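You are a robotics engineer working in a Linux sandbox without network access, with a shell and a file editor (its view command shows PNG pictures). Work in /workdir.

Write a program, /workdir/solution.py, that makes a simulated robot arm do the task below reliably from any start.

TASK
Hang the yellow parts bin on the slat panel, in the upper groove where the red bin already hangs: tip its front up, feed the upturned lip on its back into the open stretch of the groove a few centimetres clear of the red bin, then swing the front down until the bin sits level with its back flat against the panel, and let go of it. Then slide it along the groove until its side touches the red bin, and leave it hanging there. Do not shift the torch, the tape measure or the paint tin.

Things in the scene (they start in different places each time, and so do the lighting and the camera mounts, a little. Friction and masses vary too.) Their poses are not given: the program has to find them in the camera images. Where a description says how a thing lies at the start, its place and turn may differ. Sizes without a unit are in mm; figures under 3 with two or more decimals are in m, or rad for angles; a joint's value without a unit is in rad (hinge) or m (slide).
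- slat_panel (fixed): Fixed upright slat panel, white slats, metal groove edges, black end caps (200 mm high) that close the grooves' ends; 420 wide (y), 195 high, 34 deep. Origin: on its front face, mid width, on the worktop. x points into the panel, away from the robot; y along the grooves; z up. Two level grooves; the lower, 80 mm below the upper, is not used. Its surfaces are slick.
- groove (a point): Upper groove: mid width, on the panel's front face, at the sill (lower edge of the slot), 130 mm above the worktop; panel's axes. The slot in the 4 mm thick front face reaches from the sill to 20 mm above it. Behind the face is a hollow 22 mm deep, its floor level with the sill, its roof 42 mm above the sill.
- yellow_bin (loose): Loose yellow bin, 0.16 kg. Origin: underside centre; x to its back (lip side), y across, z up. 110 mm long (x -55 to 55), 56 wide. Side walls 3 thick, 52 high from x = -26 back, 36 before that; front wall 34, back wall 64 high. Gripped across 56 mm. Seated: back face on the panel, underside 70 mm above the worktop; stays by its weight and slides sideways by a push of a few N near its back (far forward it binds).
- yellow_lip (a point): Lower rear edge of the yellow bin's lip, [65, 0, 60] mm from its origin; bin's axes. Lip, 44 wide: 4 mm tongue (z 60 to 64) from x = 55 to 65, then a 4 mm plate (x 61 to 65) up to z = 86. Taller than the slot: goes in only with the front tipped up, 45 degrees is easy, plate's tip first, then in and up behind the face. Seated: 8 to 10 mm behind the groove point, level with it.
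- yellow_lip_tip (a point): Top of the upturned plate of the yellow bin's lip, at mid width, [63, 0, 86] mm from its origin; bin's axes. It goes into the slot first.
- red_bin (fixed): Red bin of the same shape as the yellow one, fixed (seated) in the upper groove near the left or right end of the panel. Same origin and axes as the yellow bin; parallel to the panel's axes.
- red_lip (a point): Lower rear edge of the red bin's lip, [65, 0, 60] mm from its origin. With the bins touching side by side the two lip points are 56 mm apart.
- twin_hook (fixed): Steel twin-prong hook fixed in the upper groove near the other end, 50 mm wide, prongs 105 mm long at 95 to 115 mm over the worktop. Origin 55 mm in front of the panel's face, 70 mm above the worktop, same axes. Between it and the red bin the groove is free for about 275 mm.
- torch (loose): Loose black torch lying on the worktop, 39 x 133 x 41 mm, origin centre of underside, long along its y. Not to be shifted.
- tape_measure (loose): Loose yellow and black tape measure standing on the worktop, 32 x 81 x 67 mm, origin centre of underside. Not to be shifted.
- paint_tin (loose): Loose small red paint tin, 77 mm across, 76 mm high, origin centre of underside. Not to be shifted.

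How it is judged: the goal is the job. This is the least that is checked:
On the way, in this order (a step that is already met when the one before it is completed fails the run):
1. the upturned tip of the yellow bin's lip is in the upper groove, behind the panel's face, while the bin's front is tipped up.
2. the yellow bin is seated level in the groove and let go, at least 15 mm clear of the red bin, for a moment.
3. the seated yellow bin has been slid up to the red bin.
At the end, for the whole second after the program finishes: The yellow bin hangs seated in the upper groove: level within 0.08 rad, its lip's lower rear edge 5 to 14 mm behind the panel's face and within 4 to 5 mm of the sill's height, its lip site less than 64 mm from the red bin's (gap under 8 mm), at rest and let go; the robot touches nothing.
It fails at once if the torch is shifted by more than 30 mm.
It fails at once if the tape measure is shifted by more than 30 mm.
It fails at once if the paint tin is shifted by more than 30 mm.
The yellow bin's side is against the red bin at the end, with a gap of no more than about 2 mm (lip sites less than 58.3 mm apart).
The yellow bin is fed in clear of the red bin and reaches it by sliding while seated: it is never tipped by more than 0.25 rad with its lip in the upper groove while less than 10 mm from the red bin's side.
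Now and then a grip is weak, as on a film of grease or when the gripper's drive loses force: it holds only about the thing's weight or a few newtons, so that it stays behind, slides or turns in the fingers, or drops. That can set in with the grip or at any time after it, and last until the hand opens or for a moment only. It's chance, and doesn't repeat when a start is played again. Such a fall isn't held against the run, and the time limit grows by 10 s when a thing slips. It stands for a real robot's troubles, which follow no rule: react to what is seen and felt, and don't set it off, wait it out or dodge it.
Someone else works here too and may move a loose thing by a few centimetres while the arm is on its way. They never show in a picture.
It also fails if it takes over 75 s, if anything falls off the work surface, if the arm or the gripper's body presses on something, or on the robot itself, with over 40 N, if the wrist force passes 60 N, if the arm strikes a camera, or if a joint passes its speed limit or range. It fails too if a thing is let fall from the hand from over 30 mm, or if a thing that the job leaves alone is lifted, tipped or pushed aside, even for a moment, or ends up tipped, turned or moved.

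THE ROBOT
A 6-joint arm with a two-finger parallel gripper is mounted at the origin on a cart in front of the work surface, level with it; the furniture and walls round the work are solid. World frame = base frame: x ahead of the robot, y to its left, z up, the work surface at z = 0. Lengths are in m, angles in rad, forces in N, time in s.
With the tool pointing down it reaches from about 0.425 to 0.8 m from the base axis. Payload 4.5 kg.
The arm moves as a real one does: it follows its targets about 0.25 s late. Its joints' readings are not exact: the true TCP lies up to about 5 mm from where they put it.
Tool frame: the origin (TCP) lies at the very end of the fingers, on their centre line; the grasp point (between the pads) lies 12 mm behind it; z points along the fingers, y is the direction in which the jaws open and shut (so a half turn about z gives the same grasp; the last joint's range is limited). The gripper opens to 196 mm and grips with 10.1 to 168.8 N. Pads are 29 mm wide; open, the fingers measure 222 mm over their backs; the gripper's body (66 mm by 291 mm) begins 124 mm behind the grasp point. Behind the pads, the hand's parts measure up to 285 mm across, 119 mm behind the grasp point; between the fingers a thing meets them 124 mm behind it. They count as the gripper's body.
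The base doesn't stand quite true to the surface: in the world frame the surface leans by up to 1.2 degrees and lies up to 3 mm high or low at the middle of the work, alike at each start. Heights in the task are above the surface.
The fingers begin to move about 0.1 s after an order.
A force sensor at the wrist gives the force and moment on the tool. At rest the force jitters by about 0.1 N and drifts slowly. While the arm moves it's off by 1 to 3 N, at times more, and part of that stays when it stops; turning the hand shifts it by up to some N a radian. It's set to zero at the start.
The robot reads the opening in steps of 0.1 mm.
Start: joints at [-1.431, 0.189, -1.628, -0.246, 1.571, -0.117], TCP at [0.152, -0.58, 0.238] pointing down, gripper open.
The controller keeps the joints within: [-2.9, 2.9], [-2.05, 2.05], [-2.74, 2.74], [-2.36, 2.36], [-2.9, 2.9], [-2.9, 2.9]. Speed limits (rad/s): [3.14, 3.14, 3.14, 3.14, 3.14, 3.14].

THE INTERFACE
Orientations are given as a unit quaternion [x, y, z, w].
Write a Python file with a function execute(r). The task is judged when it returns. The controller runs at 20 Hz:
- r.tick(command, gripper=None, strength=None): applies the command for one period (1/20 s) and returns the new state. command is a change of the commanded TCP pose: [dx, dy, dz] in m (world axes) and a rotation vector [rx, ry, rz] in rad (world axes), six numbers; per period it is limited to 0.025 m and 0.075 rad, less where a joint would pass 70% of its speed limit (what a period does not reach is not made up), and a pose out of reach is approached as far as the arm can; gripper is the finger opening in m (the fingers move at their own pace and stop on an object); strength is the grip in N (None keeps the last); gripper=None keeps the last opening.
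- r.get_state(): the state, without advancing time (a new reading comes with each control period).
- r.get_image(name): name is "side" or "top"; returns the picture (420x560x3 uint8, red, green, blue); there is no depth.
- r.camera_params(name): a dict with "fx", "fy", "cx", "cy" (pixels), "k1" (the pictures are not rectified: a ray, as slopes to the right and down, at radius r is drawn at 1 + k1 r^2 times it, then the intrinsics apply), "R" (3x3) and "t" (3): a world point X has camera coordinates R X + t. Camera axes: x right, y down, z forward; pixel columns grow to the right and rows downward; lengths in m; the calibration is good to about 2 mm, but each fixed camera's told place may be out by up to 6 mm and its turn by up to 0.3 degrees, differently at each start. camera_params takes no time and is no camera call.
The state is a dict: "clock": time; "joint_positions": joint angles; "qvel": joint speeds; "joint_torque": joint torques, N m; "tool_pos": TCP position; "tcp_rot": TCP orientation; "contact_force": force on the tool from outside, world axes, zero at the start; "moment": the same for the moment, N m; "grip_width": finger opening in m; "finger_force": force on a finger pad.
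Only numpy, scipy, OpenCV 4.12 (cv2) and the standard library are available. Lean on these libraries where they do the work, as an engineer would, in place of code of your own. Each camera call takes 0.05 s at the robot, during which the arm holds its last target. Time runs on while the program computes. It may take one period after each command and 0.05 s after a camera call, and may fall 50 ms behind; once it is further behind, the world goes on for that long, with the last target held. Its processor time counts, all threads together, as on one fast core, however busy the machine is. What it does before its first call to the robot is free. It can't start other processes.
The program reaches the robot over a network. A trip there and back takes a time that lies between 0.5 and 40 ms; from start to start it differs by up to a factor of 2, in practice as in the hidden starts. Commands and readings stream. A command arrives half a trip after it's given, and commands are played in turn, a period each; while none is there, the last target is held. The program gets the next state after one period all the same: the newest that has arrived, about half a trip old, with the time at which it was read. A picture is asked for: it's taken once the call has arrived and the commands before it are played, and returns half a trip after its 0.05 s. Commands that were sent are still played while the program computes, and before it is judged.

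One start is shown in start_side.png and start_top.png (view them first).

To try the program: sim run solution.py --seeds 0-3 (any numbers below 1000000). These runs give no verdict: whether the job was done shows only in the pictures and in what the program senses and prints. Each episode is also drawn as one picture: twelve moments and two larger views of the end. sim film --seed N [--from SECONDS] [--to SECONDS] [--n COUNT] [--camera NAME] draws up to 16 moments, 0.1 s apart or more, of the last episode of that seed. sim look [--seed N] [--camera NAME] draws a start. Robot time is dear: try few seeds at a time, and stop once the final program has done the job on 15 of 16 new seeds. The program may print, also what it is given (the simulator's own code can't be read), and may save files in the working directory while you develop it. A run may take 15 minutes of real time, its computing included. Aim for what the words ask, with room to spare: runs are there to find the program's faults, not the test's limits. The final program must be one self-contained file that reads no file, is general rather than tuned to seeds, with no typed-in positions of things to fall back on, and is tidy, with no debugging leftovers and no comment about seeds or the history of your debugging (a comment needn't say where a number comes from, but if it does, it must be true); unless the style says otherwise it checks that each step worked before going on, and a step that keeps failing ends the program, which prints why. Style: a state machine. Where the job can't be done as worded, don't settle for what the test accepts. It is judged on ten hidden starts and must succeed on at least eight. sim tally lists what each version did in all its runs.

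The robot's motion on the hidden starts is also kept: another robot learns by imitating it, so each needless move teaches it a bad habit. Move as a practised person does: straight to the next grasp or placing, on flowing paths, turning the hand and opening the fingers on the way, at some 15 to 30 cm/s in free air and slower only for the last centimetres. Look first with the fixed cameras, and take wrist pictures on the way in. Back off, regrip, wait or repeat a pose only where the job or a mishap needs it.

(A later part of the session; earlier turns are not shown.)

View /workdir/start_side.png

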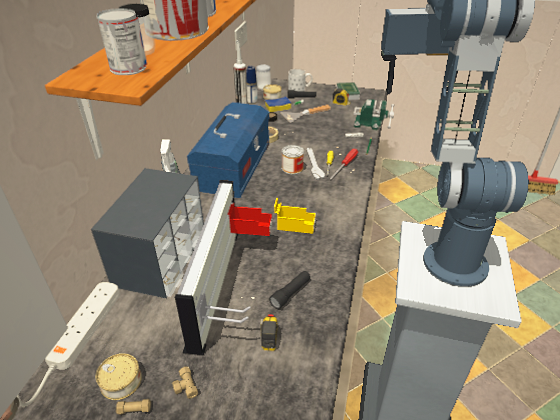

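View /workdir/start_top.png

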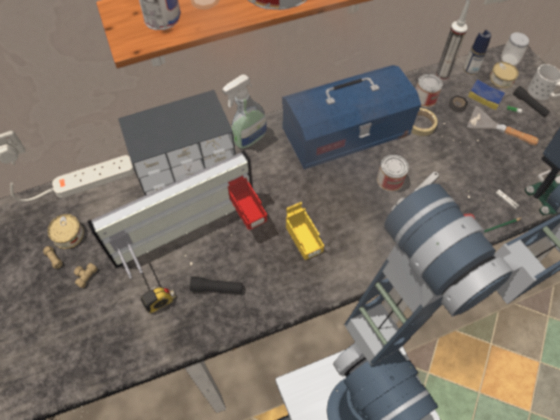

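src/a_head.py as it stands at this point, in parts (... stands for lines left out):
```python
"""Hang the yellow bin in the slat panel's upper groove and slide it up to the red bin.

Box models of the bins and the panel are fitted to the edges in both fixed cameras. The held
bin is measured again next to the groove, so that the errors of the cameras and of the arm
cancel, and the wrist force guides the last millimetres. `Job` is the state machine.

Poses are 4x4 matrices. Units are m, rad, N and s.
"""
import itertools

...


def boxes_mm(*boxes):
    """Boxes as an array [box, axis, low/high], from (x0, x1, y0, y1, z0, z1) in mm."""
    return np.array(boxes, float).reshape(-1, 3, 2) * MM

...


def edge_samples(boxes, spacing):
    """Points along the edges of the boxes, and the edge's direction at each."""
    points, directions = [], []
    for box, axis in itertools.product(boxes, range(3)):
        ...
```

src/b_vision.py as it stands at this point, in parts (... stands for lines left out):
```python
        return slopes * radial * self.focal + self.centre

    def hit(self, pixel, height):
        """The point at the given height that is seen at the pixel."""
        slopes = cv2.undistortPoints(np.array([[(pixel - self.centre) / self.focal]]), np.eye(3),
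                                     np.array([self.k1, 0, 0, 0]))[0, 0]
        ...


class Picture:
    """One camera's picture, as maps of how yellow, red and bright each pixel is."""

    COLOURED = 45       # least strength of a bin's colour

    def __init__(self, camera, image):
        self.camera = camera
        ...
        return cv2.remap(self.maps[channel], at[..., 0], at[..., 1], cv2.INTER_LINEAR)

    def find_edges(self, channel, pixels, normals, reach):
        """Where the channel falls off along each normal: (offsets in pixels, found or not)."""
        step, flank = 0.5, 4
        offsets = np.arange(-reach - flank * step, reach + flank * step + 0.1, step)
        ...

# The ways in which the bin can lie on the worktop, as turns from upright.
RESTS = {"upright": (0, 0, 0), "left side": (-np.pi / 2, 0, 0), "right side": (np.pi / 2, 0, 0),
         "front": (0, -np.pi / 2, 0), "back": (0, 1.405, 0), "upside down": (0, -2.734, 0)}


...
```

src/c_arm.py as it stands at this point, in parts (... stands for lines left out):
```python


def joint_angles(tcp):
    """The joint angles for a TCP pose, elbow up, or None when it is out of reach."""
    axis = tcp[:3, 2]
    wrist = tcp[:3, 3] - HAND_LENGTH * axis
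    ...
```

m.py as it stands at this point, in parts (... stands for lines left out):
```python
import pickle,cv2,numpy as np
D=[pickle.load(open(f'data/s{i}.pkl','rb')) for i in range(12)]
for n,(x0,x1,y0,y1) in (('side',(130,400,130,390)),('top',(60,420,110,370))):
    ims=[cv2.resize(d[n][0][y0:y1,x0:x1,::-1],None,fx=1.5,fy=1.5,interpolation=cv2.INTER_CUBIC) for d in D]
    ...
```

```bash
cd /workdir; cat > src/a_head.py <<'E'
"""Hang the yellow bin in the slat panel's upper groove and slide it up to the red bin.

Box models of the bins and the panel are fitted to the edges in both fixed cameras. The held
bin is measured again next to the groove, so that the errors of the cameras and of the arm
cancel, and the wrist force guides the last millimetres. `Job` is the state machine.

Poses are 4x4 matrices. Units are m, rad, N and s.
"""
import itertools
from collections import Counter, namedtuple

import cv2
import numpy as np
from scipy.interpolate import BSpline
from scipy.optimize import least_squares
from scipy.spatial.transform import Rotation

MM = 1e-3
DEG = np.pi / 180
DT = 0.05
CAMERAS = ("side", "top")


# ---------------------------------------------------------------- geometry

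def pose(position=(0, 0, 0), rotvec=(0, 0, 0)):
    T = np.eye(4)
    T[:3, :3] = cv2.Rodrigues(np.array(rotvec, float))[0]
    T[:3, 3] = position
    return T


def inv(T):
    return np.linalg.inv(T)


def apply(T, points):
    return points @ T[:3, :3].T + T[:3, 3]


def rotvec_of(T):
    return Rotation.from_matrix(T[:3, :3]).as_rotvec()


def distance(A, B):
    return np.linalg.norm(A[:3, 3] - B[:3, 3])


def raised(T, height):
    return pose((0, 0, height)) @ T


def boxes_mm(*boxes):
    """Boxes as an array [box, axis, low/high], from (x0, x1, y0, y1, z0, z1) in mm."""
    return np.array(boxes, float).reshape(-1, 3, 2) * MM


def corners(boxes):
    return np.array([list(itertools.product(*box)) for box in boxes])


def edge_samples(boxes, spacing):
    """Points along the edges of the boxes, and the edge's direction at each."""
    points, directions = [], []
    for box, axis in itertools.product(boxes, range(3)):
        count = max(round(np.ptp(box[axis]) / spacing), 1)
        values = list(box)
        values[axis] = box[axis, 0] + np.ptp(box[axis]) * (np.arange(count) + 0.5) / count
        points += itertools.product(*values)
        directions += [np.eye(3)[axis]] * (4 * count)
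    return np.array(points), np.array(directions)


class Body:
    """Boxes in one frame, for measuring clearance."""

    def __init__(self, boxes):
        self.middles, self.halves = boxes.mean(2), np.ptp(boxes, axis=2) / 2
        self.points = np.vstack([edge_samples(boxes, 10 * MM)[0], *corners(boxes)])

    def distance_to(self, points):
        """Least distance to any of the points, negative when one lies inside."""
        beyond = abs(points[:, None] - self.middles) - self.halves
        return (np.linalg.norm(np.maximum(beyond, 0), axis=2) + np.minimum(beyond.max(2), 0)).min()

    def clearance(self, other, T):
        """Clearance to another body whose pose in this one's frame is T."""
        return min(self.distance_to(apply(T, other.points)),
                   other.distance_to(apply(inv(T), self.points)))


# The bin, in its own frame.
BIN_WIDTH = 56 * MM
BIN_WALL = 3 * MM
BIN_BOXES = boxes_mm((-55, 55, -28, 28, 0, 34),
                     (-55, -26, -28, -25, 0, 36), (-55, -26, 25, 28, 0, 36),
                     (-26, 55, -28, -25, 0, 52), (-26, 55, 25, 28, 0, 52),
                     (52, 55, -28, 28, 0, 64))
LIP_BOXES = boxes_mm((55, 65, -22, 22, 60, 64), (61, 65, -22, 22, 60, 86))
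BIN_BODY = Body(np.vstack([boxes_mm((-55, 55, -28, 28, 0, 52)), LIP_BOXES]))
BIN_CENTRE = np.array([0, 0, 28]) * MM
LIP = np.array([65, 0, 60]) * MM

# The panel, in its own frame.
PANEL_HEIGHT = 195 * MM
CAP_INSIDE = 201 * MM                   # |y| of the end caps' inner edges
END_PLACE = 165 * MM                    # about the |y| of the red bin and of the hook
SILL = 130 * MM
SEAT = np.array([-55, 0, 70]) * MM      # origin of a seated bin, at mid width

E
cat > src/b_vision.py <<'E'

# ---------------------------------------------------------------- vision

class Camera:
    def __init__(self, params):
        self.focal = np.array([params["fx"], params["fy"]])
        self.centre = np.array([params["cx"], params["cy"]])
        self.k1 = params["k1"]
        self.told = np.eye(4)
        self.told[:3, :3], self.told[:3, 3] = params["R"], params["t"]
        self.from_world = self.told

    def correct(self, step):
        self.from_world = pose(step[:3], step[3:]) @ self.told

    def project(self, points):
        local = apply(self.from_world, points)
        slopes = local[..., :2] / local[..., 2:]
        radial = 1 + self.k1 * (slopes ** 2).sum(-1, keepdims=True)
        return slopes * radial * self.focal + self.centre

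    def project_edges(self, points, directions):
        """Pixels of points on edges, and the edges' normals in the picture."""
        pixels = self.project(points)
        along = self.project(points + directions * MM) - pixels
        along /= np.linalg.norm(along, axis=1, keepdims=True)
        return pixels, along[:, ::-1] * (1, -1)

    def hit(self, pixel, height):
        """The point at the given height that is seen at the pixel."""
        slopes = cv2.undistortPoints(np.array([[(pixel - self.centre) / self.focal]]), np.eye(3),
                                     np.array([self.k1, 0, 0, 0]))[0, 0]
        to_world = inv(self.from_world)
        ray = to_world[:3, :3] @ np.r_[slopes, 1]
        return to_world[:3, 3] + ray * (height - to_world[2, 3]) / ray[2]

    def silhouette(self, solids, origin, size, zoom=1):
        """Mask of convex solids [solid, corner, xyz] in a square window of the picture."""
        mask = np.zeros((size * zoom, size * zoom), np.uint8)
        for outline in (self.project(solids) - origin) * (16 * zoom):
            cv2.fillConvexPoly(mask, cv2.convexHull(outline.astype(np.int32)), 1, shift=4)
        return mask > 0


class Picture:
    """One camera's picture, as maps of how yellow, red and bright each pixel is.

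    `occluders` are the solids that may hide the yellow bin in it.
    """

    COLOURED = 45       # least strength of a bin's colour

    def __init__(self, camera, image, occluders):
        self.camera, self.occluders = camera, occluders
        red, green, blue = cv2.split(image.astype(np.float32))
        self.maps = {"yellow": np.minimum(red, green) - blue - np.maximum(0.7 * red - green, 0),
                     "red": red - np.maximum(green, blue) - np.maximum(green - blue, 0),
                     "bright": (red + green + blue) / 3}
        self.masks = {"yellow": (self.maps["yellow"] > self.COLOURED) & (blue < 0.55 * green),
                      "red": (self.maps["red"] > self.COLOURED) & (green < 0.45 * red)}

    def patches(self, colour, height):
        """Where the patches of a colour over the worktop lie at that height, largest first."""
        mask = self.masks[colour].astype(np.uint8)
        _, _, stats, centroids = cv2.connectedComponentsWithStats(mask)
        areas = stats[:, cv2.CC_STAT_AREA]
        places = [self.camera.hit(centroids[i], height)
                  for i in 1 + np.argsort(-areas[1:]) if areas[i] > 150]
        return [p for p in places if 0.28 < p[0] < 0.8 and abs(p[1]) < 0.6]

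    def window(self, colour, point, size):
        """The origin of a square window about a point, its mask of the colour and of occluders."""
        mask = self.masks[colour]
        u, v = np.clip(self.camera.project(point).astype(int) - size // 2,
                       0, np.array(mask.shape[::-1]) - size)
        return (np.array([u, v]), mask[v:v + size, u:u + size],
                self.camera.silhouette(self.occluders, (u, v), size))

    def profiles(self, channel, pixels, normals, offsets):
        at = (pixels[:, None] + normals[:, None] * offsets[:, None]).astype(np.float32)
        return cv2.remap(self.maps[channel], at[..., 0], at[..., 1], cv2.INTER_LINEAR)

    def find_edges(self, channel, pixels, normals, reach):
        """Where the channel falls off along each normal: (offsets in pixels, found or not)."""
        if not len(pixels):
            return np.zeros(0), np.zeros(0, bool)
        step, flank = 0.5, 4
        offsets = np.arange(-reach - flank * step, reach + flank * step + 0.1, step)
        values = self.profiles(channel, pixels, normals, offsets)
        spans = np.lib.stride_tricks.sliding_window_view(values, 2 * flank + 1, axis=1)
        drop = spans[..., flank - 1] - spans[..., flank + 1]
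        if channel != "bright":
            drop = drop * (spans[..., -1] < self.COLOURED)
        best = np.argmax(drop / (1 + (offsets[flank:-flank] / reach) ** 2), axis=1)
        rows = np.arange(len(best))
        span = spans[rows, best]
        high, low = span[:, :flank].max(1), span[:, flank + 1:].min(1)
        level = (high + low) / 2
        last = 2 * flank - 1 - np.argmax((span[:, :-1] >= level[:, None])[:, ::-1], axis=1)
        before, after = span[rows, last], span[rows, last + 1]
        fraction = np.clip((before - level) / np.maximum(before - after, 1e-3), 0, 1)
        return offsets[best + last] + fraction * step, (drop[rows, best] > 8) & (high - low > 25)


class Edges:
    """Model points matched to the edges within `reach` pixels of them in one picture."""

    def __init__(self, picture, channel, points, pixels, normals, reach):
        offsets, found = picture.find_edges(channel, pixels, normals, reach)
        self.camera, self.sought = picture.camera, len(points)
        self.points, self.normals = points[found], normals[found]
        self.pixels = (pixels + normals * offsets[:, None])[found]

    def errors(self, T):
        return ((self.camera.project(apply(T, self.points)) - self.pixels) * self.normals).sum(1)

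    def agreeing(self, T):
        return np.count_nonzero(abs(self.errors(T)) < 0.8)


class Shape:
    """A box model that is seen by its outline, up to the height `top`."""

    ZOOM = 4

    def __init__(self, colour, boxes, top=np.inf):
        self.colour, self.solids = colour, corners(boxes)
        points, directions = edge_samples(boxes, 4 * MM)
        self.points, self.directions = points[points[:, 2] < top], directions[points[:, 2] < top]

    def outline(self, camera, T, occluders):
        """The unhidden outline at pose T: model points, their pixels and outward normals."""
        pixels, normals = camera.project_edges(apply(T, self.points), self.directions @ T[:3, :3].T)
        origin, size = pixels.min(0) - 4, int(np.ptp(pixels, axis=0).max()) + 9

        def covered(mask, offset):
            u, v = np.rint((pixels + normals * offset - origin) * self.ZOOM).astype(int).T
            return mask[v, u]

        own = camera.silhouette(apply(T, self.solids), origin, size, self.ZOOM)
        hidden = camera.silhouette(occluders, origin, size, self.ZOOM)
        normals[covered(own, 0.5)] *= -1
        keep = covered(own, -0.5) & ~(covered(own, 0.5) | covered(own, 1.5) | covered(own, 2.5)
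                                      | covered(hidden, -1.5) | covered(hidden, 1.5))
        return self.points[keep], pixels[keep], normals[keep]

    def edges(self, picture, T, reach):
        outline = self.outline(picture.camera, T, picture.occluders)
        return Edges(picture, self.colour, *outline, reach)

    def match(self, pictures, T):
        """Intersection over union of the unhidden silhouette at T and the colour about it."""
        both = either = 0
        for picture in pictures:
            origin, seen, hidden = picture.window(self.colour, apply(T, BIN_CENTRE), 72)
            own = picture.camera.silhouette(apply(T, self.solids), origin, 72)
            both += np.count_nonzero(seen & own)
            either += np.count_nonzero(seen | (own & ~hidden))
        return both / max(either, 300)

    def slid_onto(self, picture, T):
        """T shifted level to where its silhouette best covers the colour near by."""
        camera, centre, margin, size = picture.camera, apply(T, BIN_CENTRE), 18, 72
        origin, seen, hidden = picture.window(self.colour, centre, size + 2 * margin)
        own = camera.silhouette(apply(T, self.solids), origin + margin, size)
        evidence = np.where(seen, 1, np.where(hidden, 0, -1)).astype(np.float32)
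        best = cv2.minMaxLoc(cv2.matchTemplate(evidence, own.astype(np.float32), cv2.TM_CCORR))[3]
        return pose(camera.hit(camera.project(centre) + best - margin, centre[2]) - centre) @ T

    def fit(self, pictures, guess, spread):
        """Refine a pose that is known to within `spread` in its own axes, about its centre."""
        def placed(x):
            step = x * spread
            return guess @ pose(BIN_CENTRE + step[:3], step[3:]) @ pose(-BIN_CENTRE)

        def matched(x, reach):
            return [[self.edges(p, placed(x), reach) for p in pictures]]

        return placed(fit_edges(lambda x: [placed(x)], matched, np.zeros(6), (5, 3, 1.5)))


YELLOW = Shape("yellow", np.vstack([BIN_BOXES, LIP_BOXES]))
YELLOW_HUNG = Shape("yellow", BIN_BOXES, top=60 * MM)
RED = Shape("red", BIN_BOXES, top=60 * MM)
FINGER_TIP = Shape("black", boxes_mm((-14.5, 14.5, -6.5, 6.5, -60, 0)))
NOTHING = np.zeros((0, 8, 3))


def fit_edges(placed, matched, x, reaches):
    """Alternately match edges and fit the parameters x, which have a unit normal prior.

    placed(x) gives a list of poses, matched(x, reach) a list of Edges for each of them.
    """
    for reach in reaches:
        groups, outlier = matched(x, reach), reach / 4

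        def residuals(x):
            e = np.concatenate([edges.errors(T) for T, group in zip(placed(x), groups)
                                for edges in group])
            return np.r_[np.sign(e) * outlier * np.sqrt(np.log1p((e / outlier) ** 2)), x]

        x = least_squares(residuals, x, method="lm", ftol=1e-3, xtol=1e-3).x
    return x


class PanelRim:
    """The panel's clear edges: the bright top against the face, the face against the caps."""

    TOP_EDGE = [((0, y, PANEL_HEIGHT), (0, 1, 0), (0, 0, -1)) for y in np.linspace(-0.19, 0.19, 60)]
    CAPS = [((0, end * CAP_INSIDE, z), (0, 0, 1), (0, end, 0))
            for end in (-1, 1) for z in np.linspace(0.02, 0.185, 16)]

    def __init__(self, lines):
        self.points, self.directions, self.dark_sides = np.array(lines, float).transpose(1, 0, 2)

    def outline(self, camera, T):
        pixels, normals = camera.project_edges(apply(T, self.points), self.directions @ T[:3, :3].T)
        dark = camera.project(apply(T, self.points + MM * self.dark_sides)) - pixels
        return pixels, normals * np.sign((dark * normals).sum(1, keepdims=True))

    def contrast(self, picture, T):
        values = picture.profiles("bright", *self.outline(picture.camera, T), np.arange(-4.0, 5))
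        return np.percentile(values[:, :-3] - values[:, 3:], 25, axis=0).max()

    def edges(self, picture, T, reach):
        return Edges(picture, "bright", self.points, *self.outline(picture.camera, T), reach)


# What each camera sees of it: the side camera looks too nearly along the face to see the caps.
RIMS = PanelRim(PanelRim.TOP_EDGE), PanelRim(PanelRim.TOP_EDGE + PanelRim.CAPS)

# The ways in which the bin can lie on the worktop, as turns from upright.
RESTS = {"upright": (0, 0, 0), "on its left side": (-np.pi / 2, 0, 0),
         "on its right side": (np.pi / 2, 0, 0), "on its front": (0, -np.pi / 2, 0),
         "on its back": (0, 1.405, 0), "upside down": (0, -2.734, 0)}
GOOD_MATCH = 0.72


def seat_at(panel, y):
    return panel @ pose(SEAT + (0, y, 0))


def guess_panel(pictures):
    """A rough (panel pose, y of the red bin) from the red bin and the panel's top edge."""
    reds = []
    for picture in pictures:
        patches = picture.patches("red", SEAT[2] + BIN_CENTRE[2])
        if not patches:
            return None
        reds.append(RED.slid_onto(picture, pose(patches[0] - BIN_CENTRE)))

    def panel_at(red, yaw, y):
        return red @ pose(rotvec=(0, 0, yaw)) @ pose(-SEAT - (0, y, 0))

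    yaw, y = max(itertools.product(np.arange(-0.45, 0.45, 0.015), (-END_PLACE, END_PLACE)),
                 key=lambda choice: sum(RIMS[0].contrast(picture, panel_at(red, *choice))
                                        for picture, red in zip(pictures, reds)))
    return panel_at(np.mean(reds, axis=0), yaw, y), y


def survey(pictures):
    """(panel pose, y of the red bin, yellow bin's pose), or None.

    All are fitted together, on one worktop, with a small correction to each camera.
    """
    for picture in pictures:
        picture.camera.correct(np.zeros(6))
    guess = guess_panel(pictures)
    if guess is None:
        return None
    spread = np.r_[0.03, 0.03, 0.003, 0.012, 0.012, 0.05,       # panel
                   0.02,                                        # red bin along the groove
                   0.02, 0.02, 0.2,                             # yellow bin on the worktop
                   ([0.003] * 3 + [0.002] * 3) * 2]             # cameras
    yellow_on_panel = None

    def placed(x):
        step = x * spread
        for picture, correction in zip(pictures, step[10:].reshape(2, 6)):
            picture.camera.correct(correction)
        panel = guess[0] @ pose(step[:3], step[3:6])
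        poses = [panel, seat_at(panel, guess[1] + step[6])]
        if yellow_on_panel is not None:
            poses.append(panel @ yellow_on_panel @ pose((*step[7:9], 0), (0, 0, step[9])))
        return poses

    def matched(x, reach):
        panel, red, *yellow = placed(x)
        return [[rim.edges(p, panel, reach) for rim, p in zip(RIMS, pictures)],
                [Edges(p, "red", *RED.outline(p.camera, red, NOTHING), reach) for p in pictures],
                *([YELLOW.edges(p, T, reach) for p in pictures] for T in yellow)]

    x = fit_edges(placed, matched, np.zeros(len(spread)), (6, 3))
    panel, red = placed(x)
    for picture in pictures:
        picture.occluders = np.vstack([picture.occluders, apply(red, RED.solids)])
    found = find_loose_bin(pictures, panel, ["upright"])
    if found is None:
        return None
    seen = inv(panel) @ found[1]
    yellow_on_panel = pose((*seen[:2, 3], 0), (0, 0, np.arctan2(seen[1, 0], seen[0, 0])))
    x = fit_edges(placed, matched, x, (3, 1.5))
    poses = placed(x)
    for T, group in zip(poses, matched(x, 1.5)):
        if sum(e.agreeing(T) for e in group) < 0.5 * sum(e.sought for e in group):
            return None
    return poses[0], guess[1] + x[6] * spread[6], poses[2]


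def find_loose_bin(pictures, panel, rests):
    """(how it lies, pose) of the yellow bin on the worktop, or None."""
    patches = [[(picture, place) for place in picture.patches("yellow", BIN_CENTRE[2])[:3]]
               for picture in pictures[::-1]]
    for picture, place in filter(None, itertools.chain(*itertools.zip_longest(*patches))):
        x, y, _ = apply(inv(panel), place)
        guesses = []
        for rest, yaw in itertools.product(rests, np.arange(0, 2 * np.pi, np.pi / 10)):
            T = pose(rotvec=(0, 0, yaw)) @ pose(rotvec=RESTS[rest]) @ pose(-BIN_CENTRE)
            T = panel @ pose((x, y, -apply(T, YELLOW.solids)[..., 2].min())) @ T
            guesses.append((rest, YELLOW.slid_onto(picture, T)))
        guesses.sort(key=lambda guess: -YELLOW.match(pictures, guess[1]))
        fits = []
        for rest, T in guesses[:3]:
            up = abs(panel[:3, 2] @ T[:3, :3]) > 0.7
            spread = np.r_[np.where(up, 0.002, 0.03), np.where(up, 0.3, 0.01)]
            T = YELLOW.fit(pictures, T, spread)
            fits.append((YELLOW.match(pictures, T), rest, T))
        quality, rest, T = max(fits, key=lambda fit: fit[0])
        if quality > GOOD_MATCH:
            return rest, T
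    return None


def find_held_bin(pictures, shape, tcp, in_hand):
    """(shift from the told TCP to the seen one, the bin's pose in the hand), or None.

    The side camera's view of the near finger on the bin tells the two apart.
    """
    side = pictures[0]
    near = np.sign(apply(inv(side.camera.from_world @ tcp), np.zeros(3))[1])
    spread = np.r_[0.005, 0.005, 0.005, 0.008, 0.008, 0.005, 0.1, 0.005]

    def placed(x):
        step = x * spread
        hand = pose(step[:3]) @ tcp
        slip = pose(BIN_CENTRE + (step[3], 0, step[4]), step[5:]) @ pose(-BIN_CENTRE)
        return hand @ in_hand @ slip, hand @ pose((0, near * (BIN_WIDTH + FINGER_THICKNESS) / 2, 0))

    def matched(x, reach):
        held, finger = placed(x)
        points, pixels, outward = FINGER_TIP.outline(side.camera, finger, NOTHING)
        return [[shape.edges(p, held, reach) for p in pictures],
                [Edges(side, "yellow", points, pixels, -outward, reach)]]

    x = fit_edges(placed, matched, np.zeros(len(spread)), (6, 4, 2, 1.5))
    held, shift = placed(x)[0], pose(x[:3] * spread[:3])
    outlines = matched(x, 1.5)[0]
    agreeing = sum(e.agreeing(held) for e in outlines)
    if agreeing < max(0.6 * sum(e.sought for e in outlines), 40):
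        return None
    return shift, inv(shift @ tcp) @ held

E
cat > src/c_arm.py <<'E'

# ---------------------------------------------------------------- the arm

JOINT_LIMITS = np.array([2.9, 2.05, 2.74, 2.36, 2.9, 2.9])
SHOULDER_HEIGHT, WRIST_OFFSET = 0.2644, 0.0701
UPPER_ARM, FOREARM, WRIST_LINK, HAND_LENGTH = 0.3739, 0.3106, 0.2245, 0.3176
FINGER_THICKNESS = 13 * MM
PAD_DEPTH = 12 * MM                     # from the grasp point to the TCP
STIFFNESS = 5000                        # of the arm against a contact, N/m
FIRM, LIGHT = 35, 10.1                  # grips


def joint_angles(tcp):
    """The joint angles for a TCP pose, elbow up, or None when it is out of reach."""
    axis = tcp[:3, 2]
    wrist = tcp[:3, 3] - HAND_LENGTH * axis
    radius = np.hypot(*wrist[:2])
    if radius < 2 * WRIST_OFFSET:
        return None
    q1 = np.arctan2(wrist[1], wrist[0]) - np.arcsin(WRIST_OFFSET / radius)
    ahead, left = np.array([np.cos(q1), np.sin(q1), 0]), np.array([-np.sin(q1), np.cos(q1), 0])
    pitch = np.arctan2(-axis[2], axis @ ahead)
    out = wrist @ ahead - WRIST_LINK * np.sin(pitch)
    up = wrist[2] - WRIST_LINK * np.cos(pitch) - SHOULDER_HEIGHT
    bend = (out ** 2 + up ** 2 - UPPER_ARM ** 2 - FOREARM ** 2) / (2 * UPPER_ARM * FOREARM)
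    if abs(bend) > 1:
        return None
    q3 = -np.arccos(bend)
    q2 = np.arctan2(out, up) + np.arctan2(FOREARM * np.sin(q3), UPPER_ARM + FOREARM * bend)
    link = np.sin(pitch) * ahead + (0, 0, np.cos(pitch))
    q6 = np.arctan2(-link @ tcp[:3, 1], link @ tcp[:3, 0])
    return np.array([q1, q2, q3, pitch - q2 + q3, np.arccos(-axis @ left), q6])


def reachable(tcp):
    """Whether a pose is clear of the joint limits and of the stretched elbow."""
    q = joint_angles(tcp)
    return q is not None and (abs(q) < JOINT_LIMITS - 0.05).all() and q[2] < -0.45


def hand_boxes(opening):
    """The two fingers and the gripper's body, in the tool frame."""
    pad, back = opening / 2 / MM, (opening / 2 + FINGER_THICKNESS) / MM
    return boxes_mm((-14.5, 14.5, pad, back, -131, 0), (-14.5, 14.5, -back, -pad, -131, 0),
                    (-33, 33, -146, 146, -250, -131))


def spline(waypoints, count):
    """A smooth path from the first pose to the last that cuts the corners at the others.

    Its rows are positions, and turns from the first pose.
    """
    control = [np.r_[T[:3, 3], rotvec_of(T @ inv(waypoints[0]))] for T in waypoints]
    degree = min(2, len(control) - 1)
    knots = np.r_[[0] * degree, np.linspace(0, 1, len(control) - degree + 1), [1] * degree]
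    return BSpline(knots, control, degree)(np.linspace(0, 1, count))


def poses_along(rows, first):
    turned = first.copy()
    turned[:3, 3] = 0
    return [pose(row[:3], row[3:]) @ turned for row in rows]


def trajectory(waypoints, speed=0.27, turn_rate=0.9, landing=None, ramp=0.45):
    """One pose per period along the spline; with `landing` it slows to that speed at the end."""
    rows = spline(waypoints, 240)
    steps = np.diff(rows, axis=0)
    lengths = np.linalg.norm(steps[:, :3], axis=1)
    brisk = np.hypot(lengths / speed, np.linalg.norm(steps[:, 3:], axis=1) / turn_rate) + 1e-9
    done = np.cumsum(brisk) - brisk / 2
    pace = np.minimum(np.sqrt(2 * np.minimum(done, brisk.sum() - done) / ramp), 1)
    if landing is not None:
        pace = np.minimum(pace, (landing + 1.8 * (lengths.sum() - np.cumsum(lengths))) / speed)
    times = np.r_[0, np.cumsum(brisk / pace)]
    ticks = np.arange(DT, times[-1] + DT, DT)
    return poses_along(np.transpose([np.interp(ticks, times, c) for c in rows.T]), waypoints[0])


class Arm:
    """The robot, commanded by TCP poses."""

    def __init__(self, robot):
        self.robot = robot
        self.state = robot.get_state()
        self.target = self.tcp
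        self.opening, self.strength = self.width, FIRM
        self.recent_forces = [self.state["contact_force"]]
        self.zero_force()

    @property
    def tcp(self):
        return pose(self.state["tool_pos"], Rotation.from_quat(self.state["tcp_rot"]).as_rotvec())

    @property
    def width(self):
        return self.state["grip_width"]

    @property
    def force(self):
        return self.state["contact_force"] - self.force_bias

    def pressed(self, limit):
        return np.linalg.norm(self.force) > limit

    def zero_force(self):
        self.force_bias = np.mean(self.recent_forces, axis=0)

    def step(self, target=None):
        """One period towards the target, within the controller's limits."""
        target = self.target if target is None else target
        shift, turn = target[:3, 3] - self.target[:3, 3], rotvec_of(target @ inv(self.target))
        share = 1 / max(1, np.linalg.norm(shift) / 0.024, np.linalg.norm(turn) / 0.07)
        self.state = self.robot.tick(np.r_[shift, turn] * share, self.opening, self.strength)
        self.recent_forces = self.recent_forces[-2:] + [self.state["contact_force"]]
        self.target = poses_along([np.r_[self.target[:3, 3] + shift * share, turn * share]],
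                                  self.target)[0]

    def follow(self, poses, stop=lambda: False):
        """Play the poses; False if stop() cut them short."""
        for target in poses:
            self.step(target)
            if stop():
                return False
        return True

    def move(self, *waypoints, stop=lambda: False, **pace):
        return self.follow(trajectory([self.target, *waypoints], **pace), stop)

    def wait(self, until, seconds):
        """Hold the target until the condition is met; False if that takes too long."""
        return until() or not self.follow([self.target] * round(seconds / DT), until)

    def arrive(self, within):
        self.wait(lambda: distance(self.tcp, self.target) < within, 0.6)

    def settle(self):
        self.wait(lambda: abs(self.state["qvel"]).max() < 0.012, 0.8)

    def halt(self):
        """Take the target back to where the hand is, which ends any pressing."""
        here = self.tcp
        self.follow([here] * 3)

    def solids(self):
        """The arm as boxes in the world, for what it hides from the cameras."""
        q = self.state["joint_positions"]
        upper = pose((0, 0, SHOULDER_HEIGHT), (0, 0, q[0])) @ pose(rotvec=(0, q[1], 0))
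        fore = upper @ pose((0, 0, UPPER_ARM), (0, -q[2], 0))
        wrist = fore @ pose((0, 0, FOREARM), (0, q[3], 0))
        links = ((self.tcp, hand_boxes(self.width)),
                 (self.tcp, boxes_mm((-30, 30, -30, 30, -372, -250))),
                 (wrist, boxes_mm((-33, 33, 37, 103, 40, 195), (-45, 45, -60, 95, -45, 45))),
                 (fore, boxes_mm((-35, 35, -45, 20, 50, 270), (-52, 52, -40, 125, -52, 52))),
                 (upper, boxes_mm((-40, 40, 30, 110, 60, 320))))
        return np.vstack([apply(T, corners(boxes)) for T, boxes in links])

E
cat > src/d_plan.py <<'E'

# ---------------------------------------------------------------- planning

FEED_GAP = 40 * MM                      # between the bins while the lip is fed in
GRASP_HEIGHT = 33 * MM
HOVER = 95 * MM                         # above the grasp, where the finger tips clear the lip
HANDS = {opening: Body(hand_boxes(opening)) for opening in (86 * MM, 74 * MM, BIN_WIDTH)}

Grasp = namedtuple("Grasp", "tcp opening in_hand tip")


def hand_on_bin(x, z, lean):
    """The TCP in the bin's frame: jaws across the bin, the hand leaning over its front."""
    return pose((x, 0, z), (0, -lean, 0)) @ pose(rotvec=(np.pi, 0, 0)) @ pose((0, 0, PAD_DEPTH))


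def lip_path(tip):
    """(x, z above the sill, tip angle) of the lip, along the middle of the room that it has."""
    def entering(short):
        return 1 * MM - short * np.sin(tip), 5.5 * MM - short * np.cos(tip), tip

    x, z, _ = entering(23 * MM)
    return [(x - 20 * MM, z, tip), (x, z, tip), entering(12 * MM), entering(0),
            (4 * MM, 5 * MM, min(tip, 40 * DEG)), (7 * MM, 5 * MM, 30 * DEG),
            (8.5 * MM, 5 * MM, 17 * DEG), (9 * MM, 2.5 * MM, 6 * DEG), (9.2 * MM, 0.3 * MM, 0)]


class Scene:
    """The fixed things, and the plans that keep clear of them."""

    def __init__(self, panel, red_y):
        self.panel, self.red_y = panel, red_y
        self.to_red = np.sign(red_y)
        self.feed_y = red_y - self.to_red * (BIN_WIDTH + FEED_GAP)
        self.red_solids = apply(seat_at(panel, red_y), RED.solids)
        red, hook = red_y / MM, -self.to_red * END_PLACE / MM
        self.fixtures = Body(boxes_mm((0, 36, -210, 210, 0, 195),
                                      (-110, 0, red - 28, red + 28, 70, 122),
                                      (-4, 0, red - 28, red + 28, 122, 134),
                                      (-105, 0, hook - 25, hook + 25, 92, 118)))

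    def local(self, T):
        return inv(self.panel) @ T

    def shifted(self, T, x=0, y=0, z=0):
        """T shifted along the panel's axes."""
        return pose(self.panel[:3, :3] @ (x, y, z)) @ T

    def gap(self, hung):
        """The gap between a hanging bin and the red one."""
        return abs(apply(self.local(hung), LIP)[1] - self.red_y) - BIN_WIDTH

    def is_seated(self, hung):
        x, _, z = apply(self.local(hung), LIP)
        return (abs(x - 9 * MM) < 4.5 * MM and abs(z - SILL) < 4.5 * MM
                and np.linalg.norm(rotvec_of(self.local(hung))) < 0.07)

    def clearance(self, tcp, opening, in_hand=None):
        T = self.local(tcp)
        room = self.fixtures.clearance(HANDS[opening], T)
        return room if in_hand is None else min(room, self.fixtures.clearance(BIN_BODY, T @ in_hand))

    def lip_poses(self, tip):
        return [self.panel @ pose((x, self.feed_y, SILL + z), (0, angle, 0))
                for x, z, angle in lip_path(tip)]

    def feed_tip(self, in_hand, room):
        """How far to tip a bin held like this, or None if it cannot be fed in."""
        lean = np.arcsin(in_hand[2, 0])
        if lean > 21 * DEG:             # any more stands the wrist too tall for the shelf
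            return None
        for tip in np.array([45, 42, 39]) * DEG:
            hands = [lip @ pose(-LIP) @ inv(in_hand) for lip in self.lip_poses(tip)[3:6]]
            if all(reachable(T) and self.clearance(T, BIN_WIDTH) > room for T in hands):
                return tip
        return None

    def grasp(self, loose):
        """The preferred grasp of an upright bin that suits both the pick and the feed."""
        choices = list(itertools.product((4 * MM, -3 * MM, -12 * MM, -20 * MM),
                                         np.array([13, 10, 16, 7, 19, 4, 0]) * DEG))
        for (opening, room), (x, lean) in itertools.product(
                ((86 * MM, 10 * MM), (74 * MM, 10 * MM), (74 * MM, 5 * MM)), choices):
            in_hand = inv(hand_on_bin(x, GRASP_HEIGHT, lean))
            descent = [raised(loose @ inv(in_hand), h) for h in np.linspace(0, HOVER, 4)]
            if all(map(reachable, descent)) and all(self.clearance(T, opening) > room
                                                    for T in descent):
                tip = self.feed_tip(in_hand, 11 * MM)
                if tip is not None:
                    return Grasp(descent[0], opening, in_hand, tip)
        return None

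    def clearest(self, routes, opening, in_hand=None):
        """The first route that is in reach and has room to spare, or else the one with most."""
        def room(T):
            return self.clearance(T, opening, in_hand) if reachable(T) else -1

        rated = []
        for route in routes:
            rooms = [room(T) for T in poses_along(spline(route, 28), route[0])]
            if min(rooms) > min(15 * MM, rooms[0] - MM, rooms[-1] - MM):
                return route
            rated.append((min(rooms), route))
        return max(rated, key=lambda r: r[0])[1]

    def departure(self, tcp):
        """Waypoints that take the empty hand up and away from where it is."""
        if tcp[0, 2] < -0.1:            # tipped over the panel: back out from under the shelf
            return [tcp, self.shifted(tcp, x=-0.07)]
        return [tcp, raised(tcp, 0.125 - tcp[2, 3])] if tcp[2, 3] < 0.11 else [tcp]

    def approach(self, tcp, grasp):
        """A route that arches over to the bin and comes straight down on it."""
        return self.clearest(
            ([*self.departure(tcp), self.shifted(grasp.tcp, x=-back, z=HOVER + extra),
              raised(grasp.tcp, HOVER - 0.03), grasp.tcp]
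             for extra, back in ((0.05, 0), (0.1, 0), (0.1, 0.05), (0.14, 0.08))), grasp.opening)

    def carry(self, start, end, in_hand):
        """A route over the red bin or the hook, ending low, as the wrist goes under the shelf."""
        first, last = self.local(start), self.local(end)
        turn = rotvec_of(last @ inv(first))

        def via(position, share):
            return self.panel @ poses_along([np.r_[position, turn * share]], first)[0]

        def route(height, back, pull):
            x = min(first[0, 3], -0.12) - back
            return [start, self.shifted(start, x=-pull, z=0.06),
                    via((x, first[1, 3], height), 0.3),
                    via((-0.145 - back, last[1, 3], height), 0.65),
                    via((-0.15, last[1, 3], last[2, 3]), 0.9), end]

        options = itertools.product((0, 0.06), (0, 0.03, 0.06), (0.16, 0.18, 0.2, 0.22))
        return self.clearest((route(height, back, pull) for pull, back, height in options),
                             BIN_WIDTH, in_hand)

E
cat > src/e_job.py <<'E'

# ---------------------------------------------------------------- the job

class Failed(Exception):
    """The job cannot go on."""


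class Job:
    """The state machine. Each state does one step, checks it and returns the next state."""

    MOST_VISITS = 5
    LAST_START = 70     # no step is begun later than this

    def __init__(self, robot):
        self.robot = robot
        self.arm = Arm(robot)
        self.cameras = [Camera(robot.camera_params(name)) for name in CAMERAS]
        self.scene = None
        self.loose = None               # the yellow bin's pose on the worktop
        self.hung = None                # its pose in the groove
        self.grasp = None
        self.in_hand = None             # its pose in the tool frame
        self.tip = None                 # how far it is tipped for feeding
        self.seen_from_told = np.eye(4)     # from the arm's idea of the TCP to the cameras'
        self.trouble = "no reason"

    def run(self):
        state, visits = self.look, Counter()
        try:
            while state is not None:
                visits[state.__name__] += 1
                if visits[state.__name__] > self.MOST_VISITS:
                    raise Failed(f"'{state.__name__}' keeps failing, last because {self.trouble}")
                if self.arm.state["clock"] > self.LAST_START:
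                    raise Failed(f"out of time, last trouble: {self.trouble}")
                state = state()
        except Failed as reason:
            print(f"Stopped: {reason}.")

    def because(self, trouble, state):
        self.trouble = trouble
        print(f"{self.arm.state['clock']:.1f} s: {trouble}; next: {state.__name__}")
        return state

    def pictures(self, count=2):
        images = [self.robot.get_image(name) for name in CAMERAS[:count]]
        occluders = apply(self.seen_from_told, self.arm.solids())
        if self.scene is not None:
            occluders = np.vstack([occluders, self.scene.red_solids])
        return [Picture(camera, image, occluders) for camera, image in zip(self.cameras, images)]

    def dropped(self):
        return self.arm.width < BIN_WIDTH - 8 * MM

    def hand_for(self, lip):
        """The TCP pose to command for a pose of the held bin's lip."""
        return inv(self.seen_from_told) @ lip @ pose(-LIP) @ inv(self.in_hand)

    def measure_grip(self, shape):
        """Measure where the held bin is; False if it is not about where it should be."""
        self.arm.settle()
        found = find_held_bin(self.pictures(), shape, self.arm.tcp, self.in_hand)
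        if found is not None:
            self.seen_from_told, self.in_hand = found
        return found is not None

    def find_hung_bin(self, pictures, guess):
        spread = np.r_[0.003, 0.02, 0.003, 0.01, 0.03, 0.01]
        hung = YELLOW_HUNG.fit(pictures, guess, spread)
        good = YELLOW_HUNG.match(pictures, hung) > 0.6 and self.scene.is_seated(hung)
        return hung if good else None

    # States, in the order of an untroubled run.

    def look(self):
        """Find the panel and both bins."""
        found = survey(self.pictures())
        if found is None:
            return self.because("the panel and the bins were not made out", self.look)
        panel, red_y, self.loose = found
        self.scene = Scene(panel, red_y)
        return self.reach

    def reach(self):
        """Come down over the bin, looking on the way whether it is still there."""
        arm = self.arm
        self.grasp = self.scene.grasp(self.loose)
        if self.grasp is None:
            raise Failed("the bin stands where no grasp has both room and reach")
        path = trajectory(self.scene.approach(arm.target, self.grasp), landing=0.035)
        looks = [HOVER + 0.09, HOVER - 0.015]
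        for target in path:
            if arm.width > BIN_WIDTH or arm.tcp[2, 3] > 0.09:
                arm.opening = self.grasp.opening
            arm.step(target)
            remaining = distance(arm.tcp, self.grasp.tcp)
            if looks and remaining < looks[0]:
                looks.pop(0)
                arm.zero_force()
                if self.has_moved(self.pictures(1)):
                    arm.halt()
                    return self.because("the bin has been moved", self.find)
            if arm.pressed(20 if looks else 8):
                arm.follow([raised(arm.tcp, 0.03)] * 4)
                return self.because("the hand met something on the way down", self.find)
        arm.arrive(4 * MM)
        return self.grip

    def has_moved(self, pictures):
        outline = YELLOW.edges(pictures[0], self.loose, 2)
        return outline.sought > 25 and len(outline.points) < 0.6 * outline.sought

    def grip(self):
        arm = self.arm
        arm.opening, arm.strength = 0, FIRM
        arm.wait(lambda: arm.state["finger_force"] > 0.6 * FIRM or self.dropped(), 0.8)
        arm.wait(lambda: arm.width < BIN_WIDTH + 1 * MM, 0.3)
        if abs(arm.width - BIN_WIDTH) > 3 * MM:
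            return self.because("the fingers did not close across the bin", self.let_go)
        self.in_hand, self.tip = self.grasp.in_hand, self.grasp.tip
        self.seen_from_told = np.eye(4)
        return self.carry

    def carry(self):
        """Bring the bin in front of the groove, tipping its front up on the way."""
        arm = self.arm
        arm.zero_force()
        route = self.scene.carry(arm.target, self.hand_for(self.scene.lip_poses(self.tip)[0]),
                                 self.in_hand)
        if arm.follow(trajectory(route), lambda: self.dropped() or arm.pressed(15)):
            return self.aim
        arm.halt()
        if self.dropped():
            return self.because("the bin slipped out of the fingers", self.find)
        return self.because("the bin met something on the way", self.put_back)

    def aim(self):
        """Measure the held bin next to the groove."""
        seen = self.measure_grip(YELLOW)
        if self.dropped():
            return self.because("the bin slipped out of the fingers", self.find)
        self.tip = self.scene.feed_tip(self.in_hand, 3 * MM) if seen else None
        if self.tip is None:
            return self.because("the bin has shifted too far in the fingers", self.put_back)
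        return self.hook_in

    def hook_in(self):
        """Feed the lip into the groove and swing the front down, giving way to contact."""
        arm, axes = self.arm, self.scene.panel[:3, :3]
        arm.zero_force()
        lips = self.scene.lip_poses(self.tip)
        lips[0] = self.seen_from_told @ arm.target @ self.in_hand @ pose(LIP)
        lips.insert(1, self.scene.shifted(lips[1], x=-8 * MM))
        path = [self.hand_for(lip) for lip in trajectory(lips, speed=0.028, turn_rate=0.42)]
        path += path[-1:] * 4
        give, index, held_up = np.zeros(3), 0, 0
        while index < len(path):
            arm.step(pose(axes @ give) @ path[index])
            force = arm.force @ axes
            excess = force - np.clip(force, -2.5, 2.5)
            give += 0.14 * excess / STIFFNESS * (1, 0, 1)
            if self.dropped():
                return self.because("the bin slipped out of the fingers", self.find)
            if arm.pressed(25) or np.linalg.norm(give) > 9 * MM or held_up > 40:
                self.way_out = path[index::-1]
                return self.because("the lip jammed", self.back_out)
            if arm.pressed(7):
                held_up += 1
            else:
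                index += 1
        self.way_out = path[::-1]
        return self.release

    def release(self):
        """Let go, once the bin is seen to sit in the groove."""
        arm = self.arm
        seen = self.measure_grip(YELLOW_HUNG)
        self.hung = self.seen_from_told @ arm.tcp @ self.in_hand
        if not seen or not self.scene.is_seated(self.hung):
            return self.because("the bin is not seated", self.back_out)
        arm.opening = BIN_WIDTH + 18 * MM
        arm.wait(lambda: arm.width > BIN_WIDTH + 12 * MM, 0.8)
        return self.slide

    def slide(self):
        """Close the fingers above the bin, dip them in near its back and push its side wall."""
        arm, scene = self.arm, self.scene
        y = scene.local(self.hung)[1, 3]
        pusher = inv(self.seen_from_told) @ seat_at(scene.panel, y) @ hand_on_bin(
            27 * MM, 44 * MM, 12 * DEG)
        over = scene.shifted(pusher, z=36 * MM)

        def close_once_clear():
            if scene.local(arm.tcp)[2, 3] > scene.local(over)[2, 3] - 11 * MM:
                arm.opening = 2 * MM
            return False

        arm.move(scene.shifted(over, x=-15 * MM), over, speed=0.15, stop=close_once_clear)
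        arm.wait(lambda: close_once_clear() or arm.width < 45 * MM, 1.5)
        arm.zero_force()

        slack = BIN_WIDTH / 2 - BIN_WALL - FINGER_THICKNESS - 1 * MM
        travel = slack + scene.gap(self.hung)

        def pushed(length):
            return scene.shifted(pusher, y=scene.to_red * length)

        def resistance():
            return -scene.to_red * arm.force @ scene.panel[:3, 1]

        waypoints = [arm.target, pusher, pushed(slack), pushed(travel + 5 * MM)]
        arm.follow(trajectory(waypoints, speed=0.08, landing=0.004, ramp=0.3),
                   lambda: resistance() > 6 or arm.pressed(12))
        arm.wait(lambda: resistance() > 6 or arm.pressed(12), 0.4)
        return self.withdraw

    def withdraw(self):
        """Lift the fingers out and see whether the bin hangs against the red one."""
        arm, scene = self.arm, self.scene
        touching = scene.red_y - scene.to_red * BIN_WIDTH
        eased = scene.shifted(arm.tcp, y=-scene.to_red * 7 * MM)
        arm.move(eased, raised(eased, 0.04), scene.shifted(eased, x=-0.03, z=0.09), speed=0.2)
        arm.settle()
        self.hung = self.find_hung_bin(self.pictures(), seat_at(scene.panel, touching))
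        if self.hung is None:
            return self.because("the bin is not seen beside the red one", self.find)
        if scene.gap(self.hung) > 2 * MM:
            return self.because("the bin stopped short of the red one", self.slide)
        print(f"Done: the bin hangs in the groove, seen {scene.gap(self.hung) / MM:.1f} mm "
              "from the red one.")
        return None

    # States that deal with mishaps.

    def back_out(self):
        """Take the lip out of the groove the way it went in."""
        arm = self.arm
        arm.follow(self.way_out, lambda: self.dropped() or arm.pressed(35))
        if self.dropped():
            return self.because("the bin slipped out of the fingers", self.find)
        if arm.pressed(35):
            arm.halt()
            raise Failed("the lip is stuck in the groove")
        return self.aim

    def put_back(self):
        """Stand the bin where it was picked up; held lightly, it levels itself there."""
        arm, over = self.arm, raised(self.grasp.tcp, 0.05)
        route = self.scene.carry(over, arm.target, self.grasp.in_hand)
        if not arm.follow(trajectory(route[::-1]), self.dropped):
            return self.because("the bin slipped out of the fingers", self.find)
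        arm.arrive(10 * MM)
        arm.zero_force()
        arm.strength = LIGHT
        if not arm.move(self.grasp.tcp, speed=0.04, stop=lambda: arm.pressed(10)):
            arm.halt()
        arm.arrive(2 * MM)
        return self.let_go

    def let_go(self):
        arm = self.arm
        arm.opening, arm.strength = max(self.grasp.opening, arm.width + 10 * MM), FIRM
        arm.wait(lambda: arm.width > arm.opening - 4 * MM, 0.8)
        return self.find

    def find(self):
        """Find the bin again, moving the arm out of the cameras' way if need be."""
        for clear_view in (False, True):
            if clear_view:
                self.stand_aside()
            self.arm.settle()
            pictures = self.pictures()
            found = find_loose_bin(pictures, self.scene.panel, RESTS if clear_view else ["upright"])
            if found is not None:
                rest, self.loose = found
                if rest != "upright":
                    raise Failed(f"the bin lies {rest}")
                return self.reach
        raise Failed("the bin is not to be seen")

    def stand_aside(self):
        arm = self.arm
        aside = pose((0.4, -0.38, 0.24), (np.pi, 0, 0))
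        route = self.scene.departure(arm.target)
        high = aside.copy()
        high[:2, 3] = route[-1][:2, 3]
        arm.move(*route[1:], high, aside)


def execute(r):
    Job(r).run()
E
cat > rec.py <<'E'


class _Rec:
    def __init__(s,r): s.r=r; s.L=[]; s.I=[]; s.job=None; s.name='init'; s.notes=[]
    def tick(s,c,g=None,st=None):
        o=s.r.tick(c,g,st); d=dict(o); d['name']=s.name; d['cmd']=s.job.arm.target[:3,3]+c[:3]; d['g']=g; d['f']=o['contact_force']-s.job.arm.force_bias; s.L.append(d); return o
    def get_state(s): return s.r.get_state()
    def camera_params(s,n): return s.r.camera_params(n)
    def get_image(s,n):
        im=s.r.get_image(n); s.I.append((s.name,n,im,s.job.arm.state)); return im
def execute(r):
    import pickle, functools, traceback
    np.set_printoptions(precision=1,suppress=True,linewidth=200)
    R=_Rec(r); job=Job(R); R.job=job; out=[]
    def wrap(n):
        f=getattr(job,n)
        @functools.wraps(f)
        def g():
            R.name=n; k=len(R.L); t=job.arm.state['clock']; nx=f()
            F=max([np.linalg.norm(d['f']) for d in R.L[k:]] or [0]); e=''
            if n=='look' and job.scene: e='panel %s yaw %.2f red %.0f bin %s yaw %.2f'%(job.scene.panel[:3,3]*1e3,rotvec_of(job.scene.panel)[2],job.scene.red_y*1e3,job.scene.local(job.loose)[:3,3]*1e3,rotvec_of(job.scene.local(job.loose))[2])
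            if n=='grip': e='lean %.0f x %.0f open %.0f tip %.0f ff %.0f'%(np.arcsin(job.grasp.in_hand[2,0])/DEG,apply(inv(job.grasp.in_hand),np.array([0,0,-.012]))[0]*1e3,job.grasp.opening*1e3,job.grasp.tip/DEG,job.arm.state['finger_force'])
            if n in('aim','release'):
                d=inv(job.grasp.in_hand)@job.in_hand; e='shift %s slip %s %s'%(job.seen_from_told[:3,3]*1e3,(apply(d,BIN_CENTRE)-BIN_CENTRE)*1e3,rotvec_of(d)/DEG)
            if n in('release','withdraw') and job.hung is not None: T=job.scene.local(job.hung); e+=' lip %s rot %s gap %.1f'%(apply(T,LIP)*1e3,rotvec_of(T)/DEG,job.scene.gap(job.hung)*1e3)
            if n=='slide': e='end %.1f'%(job.scene.to_red*(job.scene.red_y-job.scene.local(job.seen_from_told@job.arm.tcp)[1,3])*1e3-45)
            if n in('carry','hook_in'): e='minff %.0f'%min(d['finger_force'] for d in R.L[k:])
            print('%5.1f %-8s F%4.1f %s'%(t,n,F,e)); R.notes.append((n,job.loose,job.hung,job.in_hand,job.seen_from_told))
            return nx
        setattr(job,n,g)
    for n in 'look reach grip carry aim hook_in release slide withdraw back_out put_back let_go find roll_upright'.split():
        if hasattr(job,n): wrap(n)
    try: job.run()
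    except Exception: print(traceback.format_exc())
    key=int(r.camera_params('side')['t'][2]*1e6); print('key',key)
    pickle.dump(dict(L=R.L,I=R.I,notes=R.notes,par=[r.camera_params(n) for n in CAMERAS],cw=[c.from_world for c in job.cameras],panel=job.scene.panel,ry=job.scene.red_y),open('/workdir/data/run_%d.pkl'%key,'wb'))
E
cat > build.sh <<'E'
cat src/a_head.py src/b_vision.py src/c_arm.py src/d_plan.py src/e_job.py > solution.py; cat solution.py rec.py > dev.py
E
sh build.sh
cat > tv.py <<'E'
import pickle,time
from solution import *
np.set_printoptions(precision=3,suppress=True,linewidth=200)
for i in range(12):
    d=pickle.load(open(f'data/s{i}.pkl','rb'))
    t=time.process_time()
    P=[Picture(Camera(d[n+'_p']),d[n][0],NOTHING) for n in CAMERAS]
    panel,ry,T=survey(P); t1=time.process_time()
    S=Scene(panel,ry); g=S.grasp(T); t2=time.process_time()
    s=d['state'];st=pose(s['tool_pos'],Rotation.from_quat(s['tcp_rot']).as_rotvec())
    a=S.approach(st,g); t3=time.process_time()
    c=S.carry(g.tcp,S.lip_poses(g.tip)[0]@pose(-LIP)@inv(g.in_hand),g.in_hand); t4=time.process_time()
    print(i,panel[:3,3],'n',panel[:2,2],'%.3f'%ry,T[:3,3],round(YELLOW.match(P,T),2),np.diff([t,t1,t2,t3,t4]),'lean %.0f'%(np.arcsin(g.in_hand[2,0])/DEG),g.opening,round(g.tip/DEG),S.local(c[3])[:3,3],len(trajectory(a,landing=.035))*DT,len(trajectory(c))*DT)
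E
OMP_NUM_THREADS=1 python3 tv.py
```

```text
0 [ 0.643  0.141 -0.003] n [-0.003  0.016] -0.159 [ 0.505 -0.11   0.   ] 0.9 [0.376 0.005 0.011 0.057] lean 13 0.08600000000000001 45 [-0.145 -0.063  0.2  ] 4.05 2.35
1 [ 0.627  0.219 -0.003] n [-0.011  0.012] -0.170 [ 0.499 -0.106 -0.001] 0.91 [0.461 0.005 0.015 0.047] lean 13 0.08600000000000001 45 [-0.145 -0.074  0.18 ] 3.95 2.3000000000000003
2 [ 0.628  0.223 -0.002] n [-0.013  0.011] -0.161 [ 0.519 -0.07  -0.   ] 0.93 [0.439 0.005 0.014 0.07 ] lean 13 0.08600000000000001 45 [-0.145 -0.065  0.2  ] 4.45 2.6
3 [ 0.624  0.122 -0.001] n [-0.007  0.022] -0.169 [ 0.523 -0.17   0.005] 0.86 [0.338 0.004 0.012 0.063] lean 13 0.08600000000000001 45 [-0.145 -0.073  0.2  ] 3.6500000000000004 2.35
4 [ 0.653  0.158 -0.006] n [-0.004  0.014] -0.164 [ 0.464 -0.154 -0.002] 0.87 [0.398 0.005 0.014 0.061] lean 13 0.08600000000000001 45 [-0.145 -0.068  0.2  ] 4.0 2.5500000000000003
5 [ 0.583  0.215 -0.004] n [-0.011  0.006] 0.164 [ 0.479 -0.115 -0.003] 0.88 [0.336 0.005 0.015 0.037] lean 13 0.08600000000000001 45 [-0.145  0.068  0.18 ] 3.75 2.9000000000000004
Traceback (most recent call last):
  File "/workdir/tv.py", line 11, in <module>
    a=S.approach(st,g); t3=time.process_time()
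  File "/workdir/solution.py", line 746, in approach
    for extra, back in ((0.05, 0), (0.1, 0), (0.1, 0.05), (0.14, 0.08))), grasp.opening)
                                                                          ^^^^^^^^^^^^^
AttributeError: 'NoneType' object has no attribute 'opening'
```

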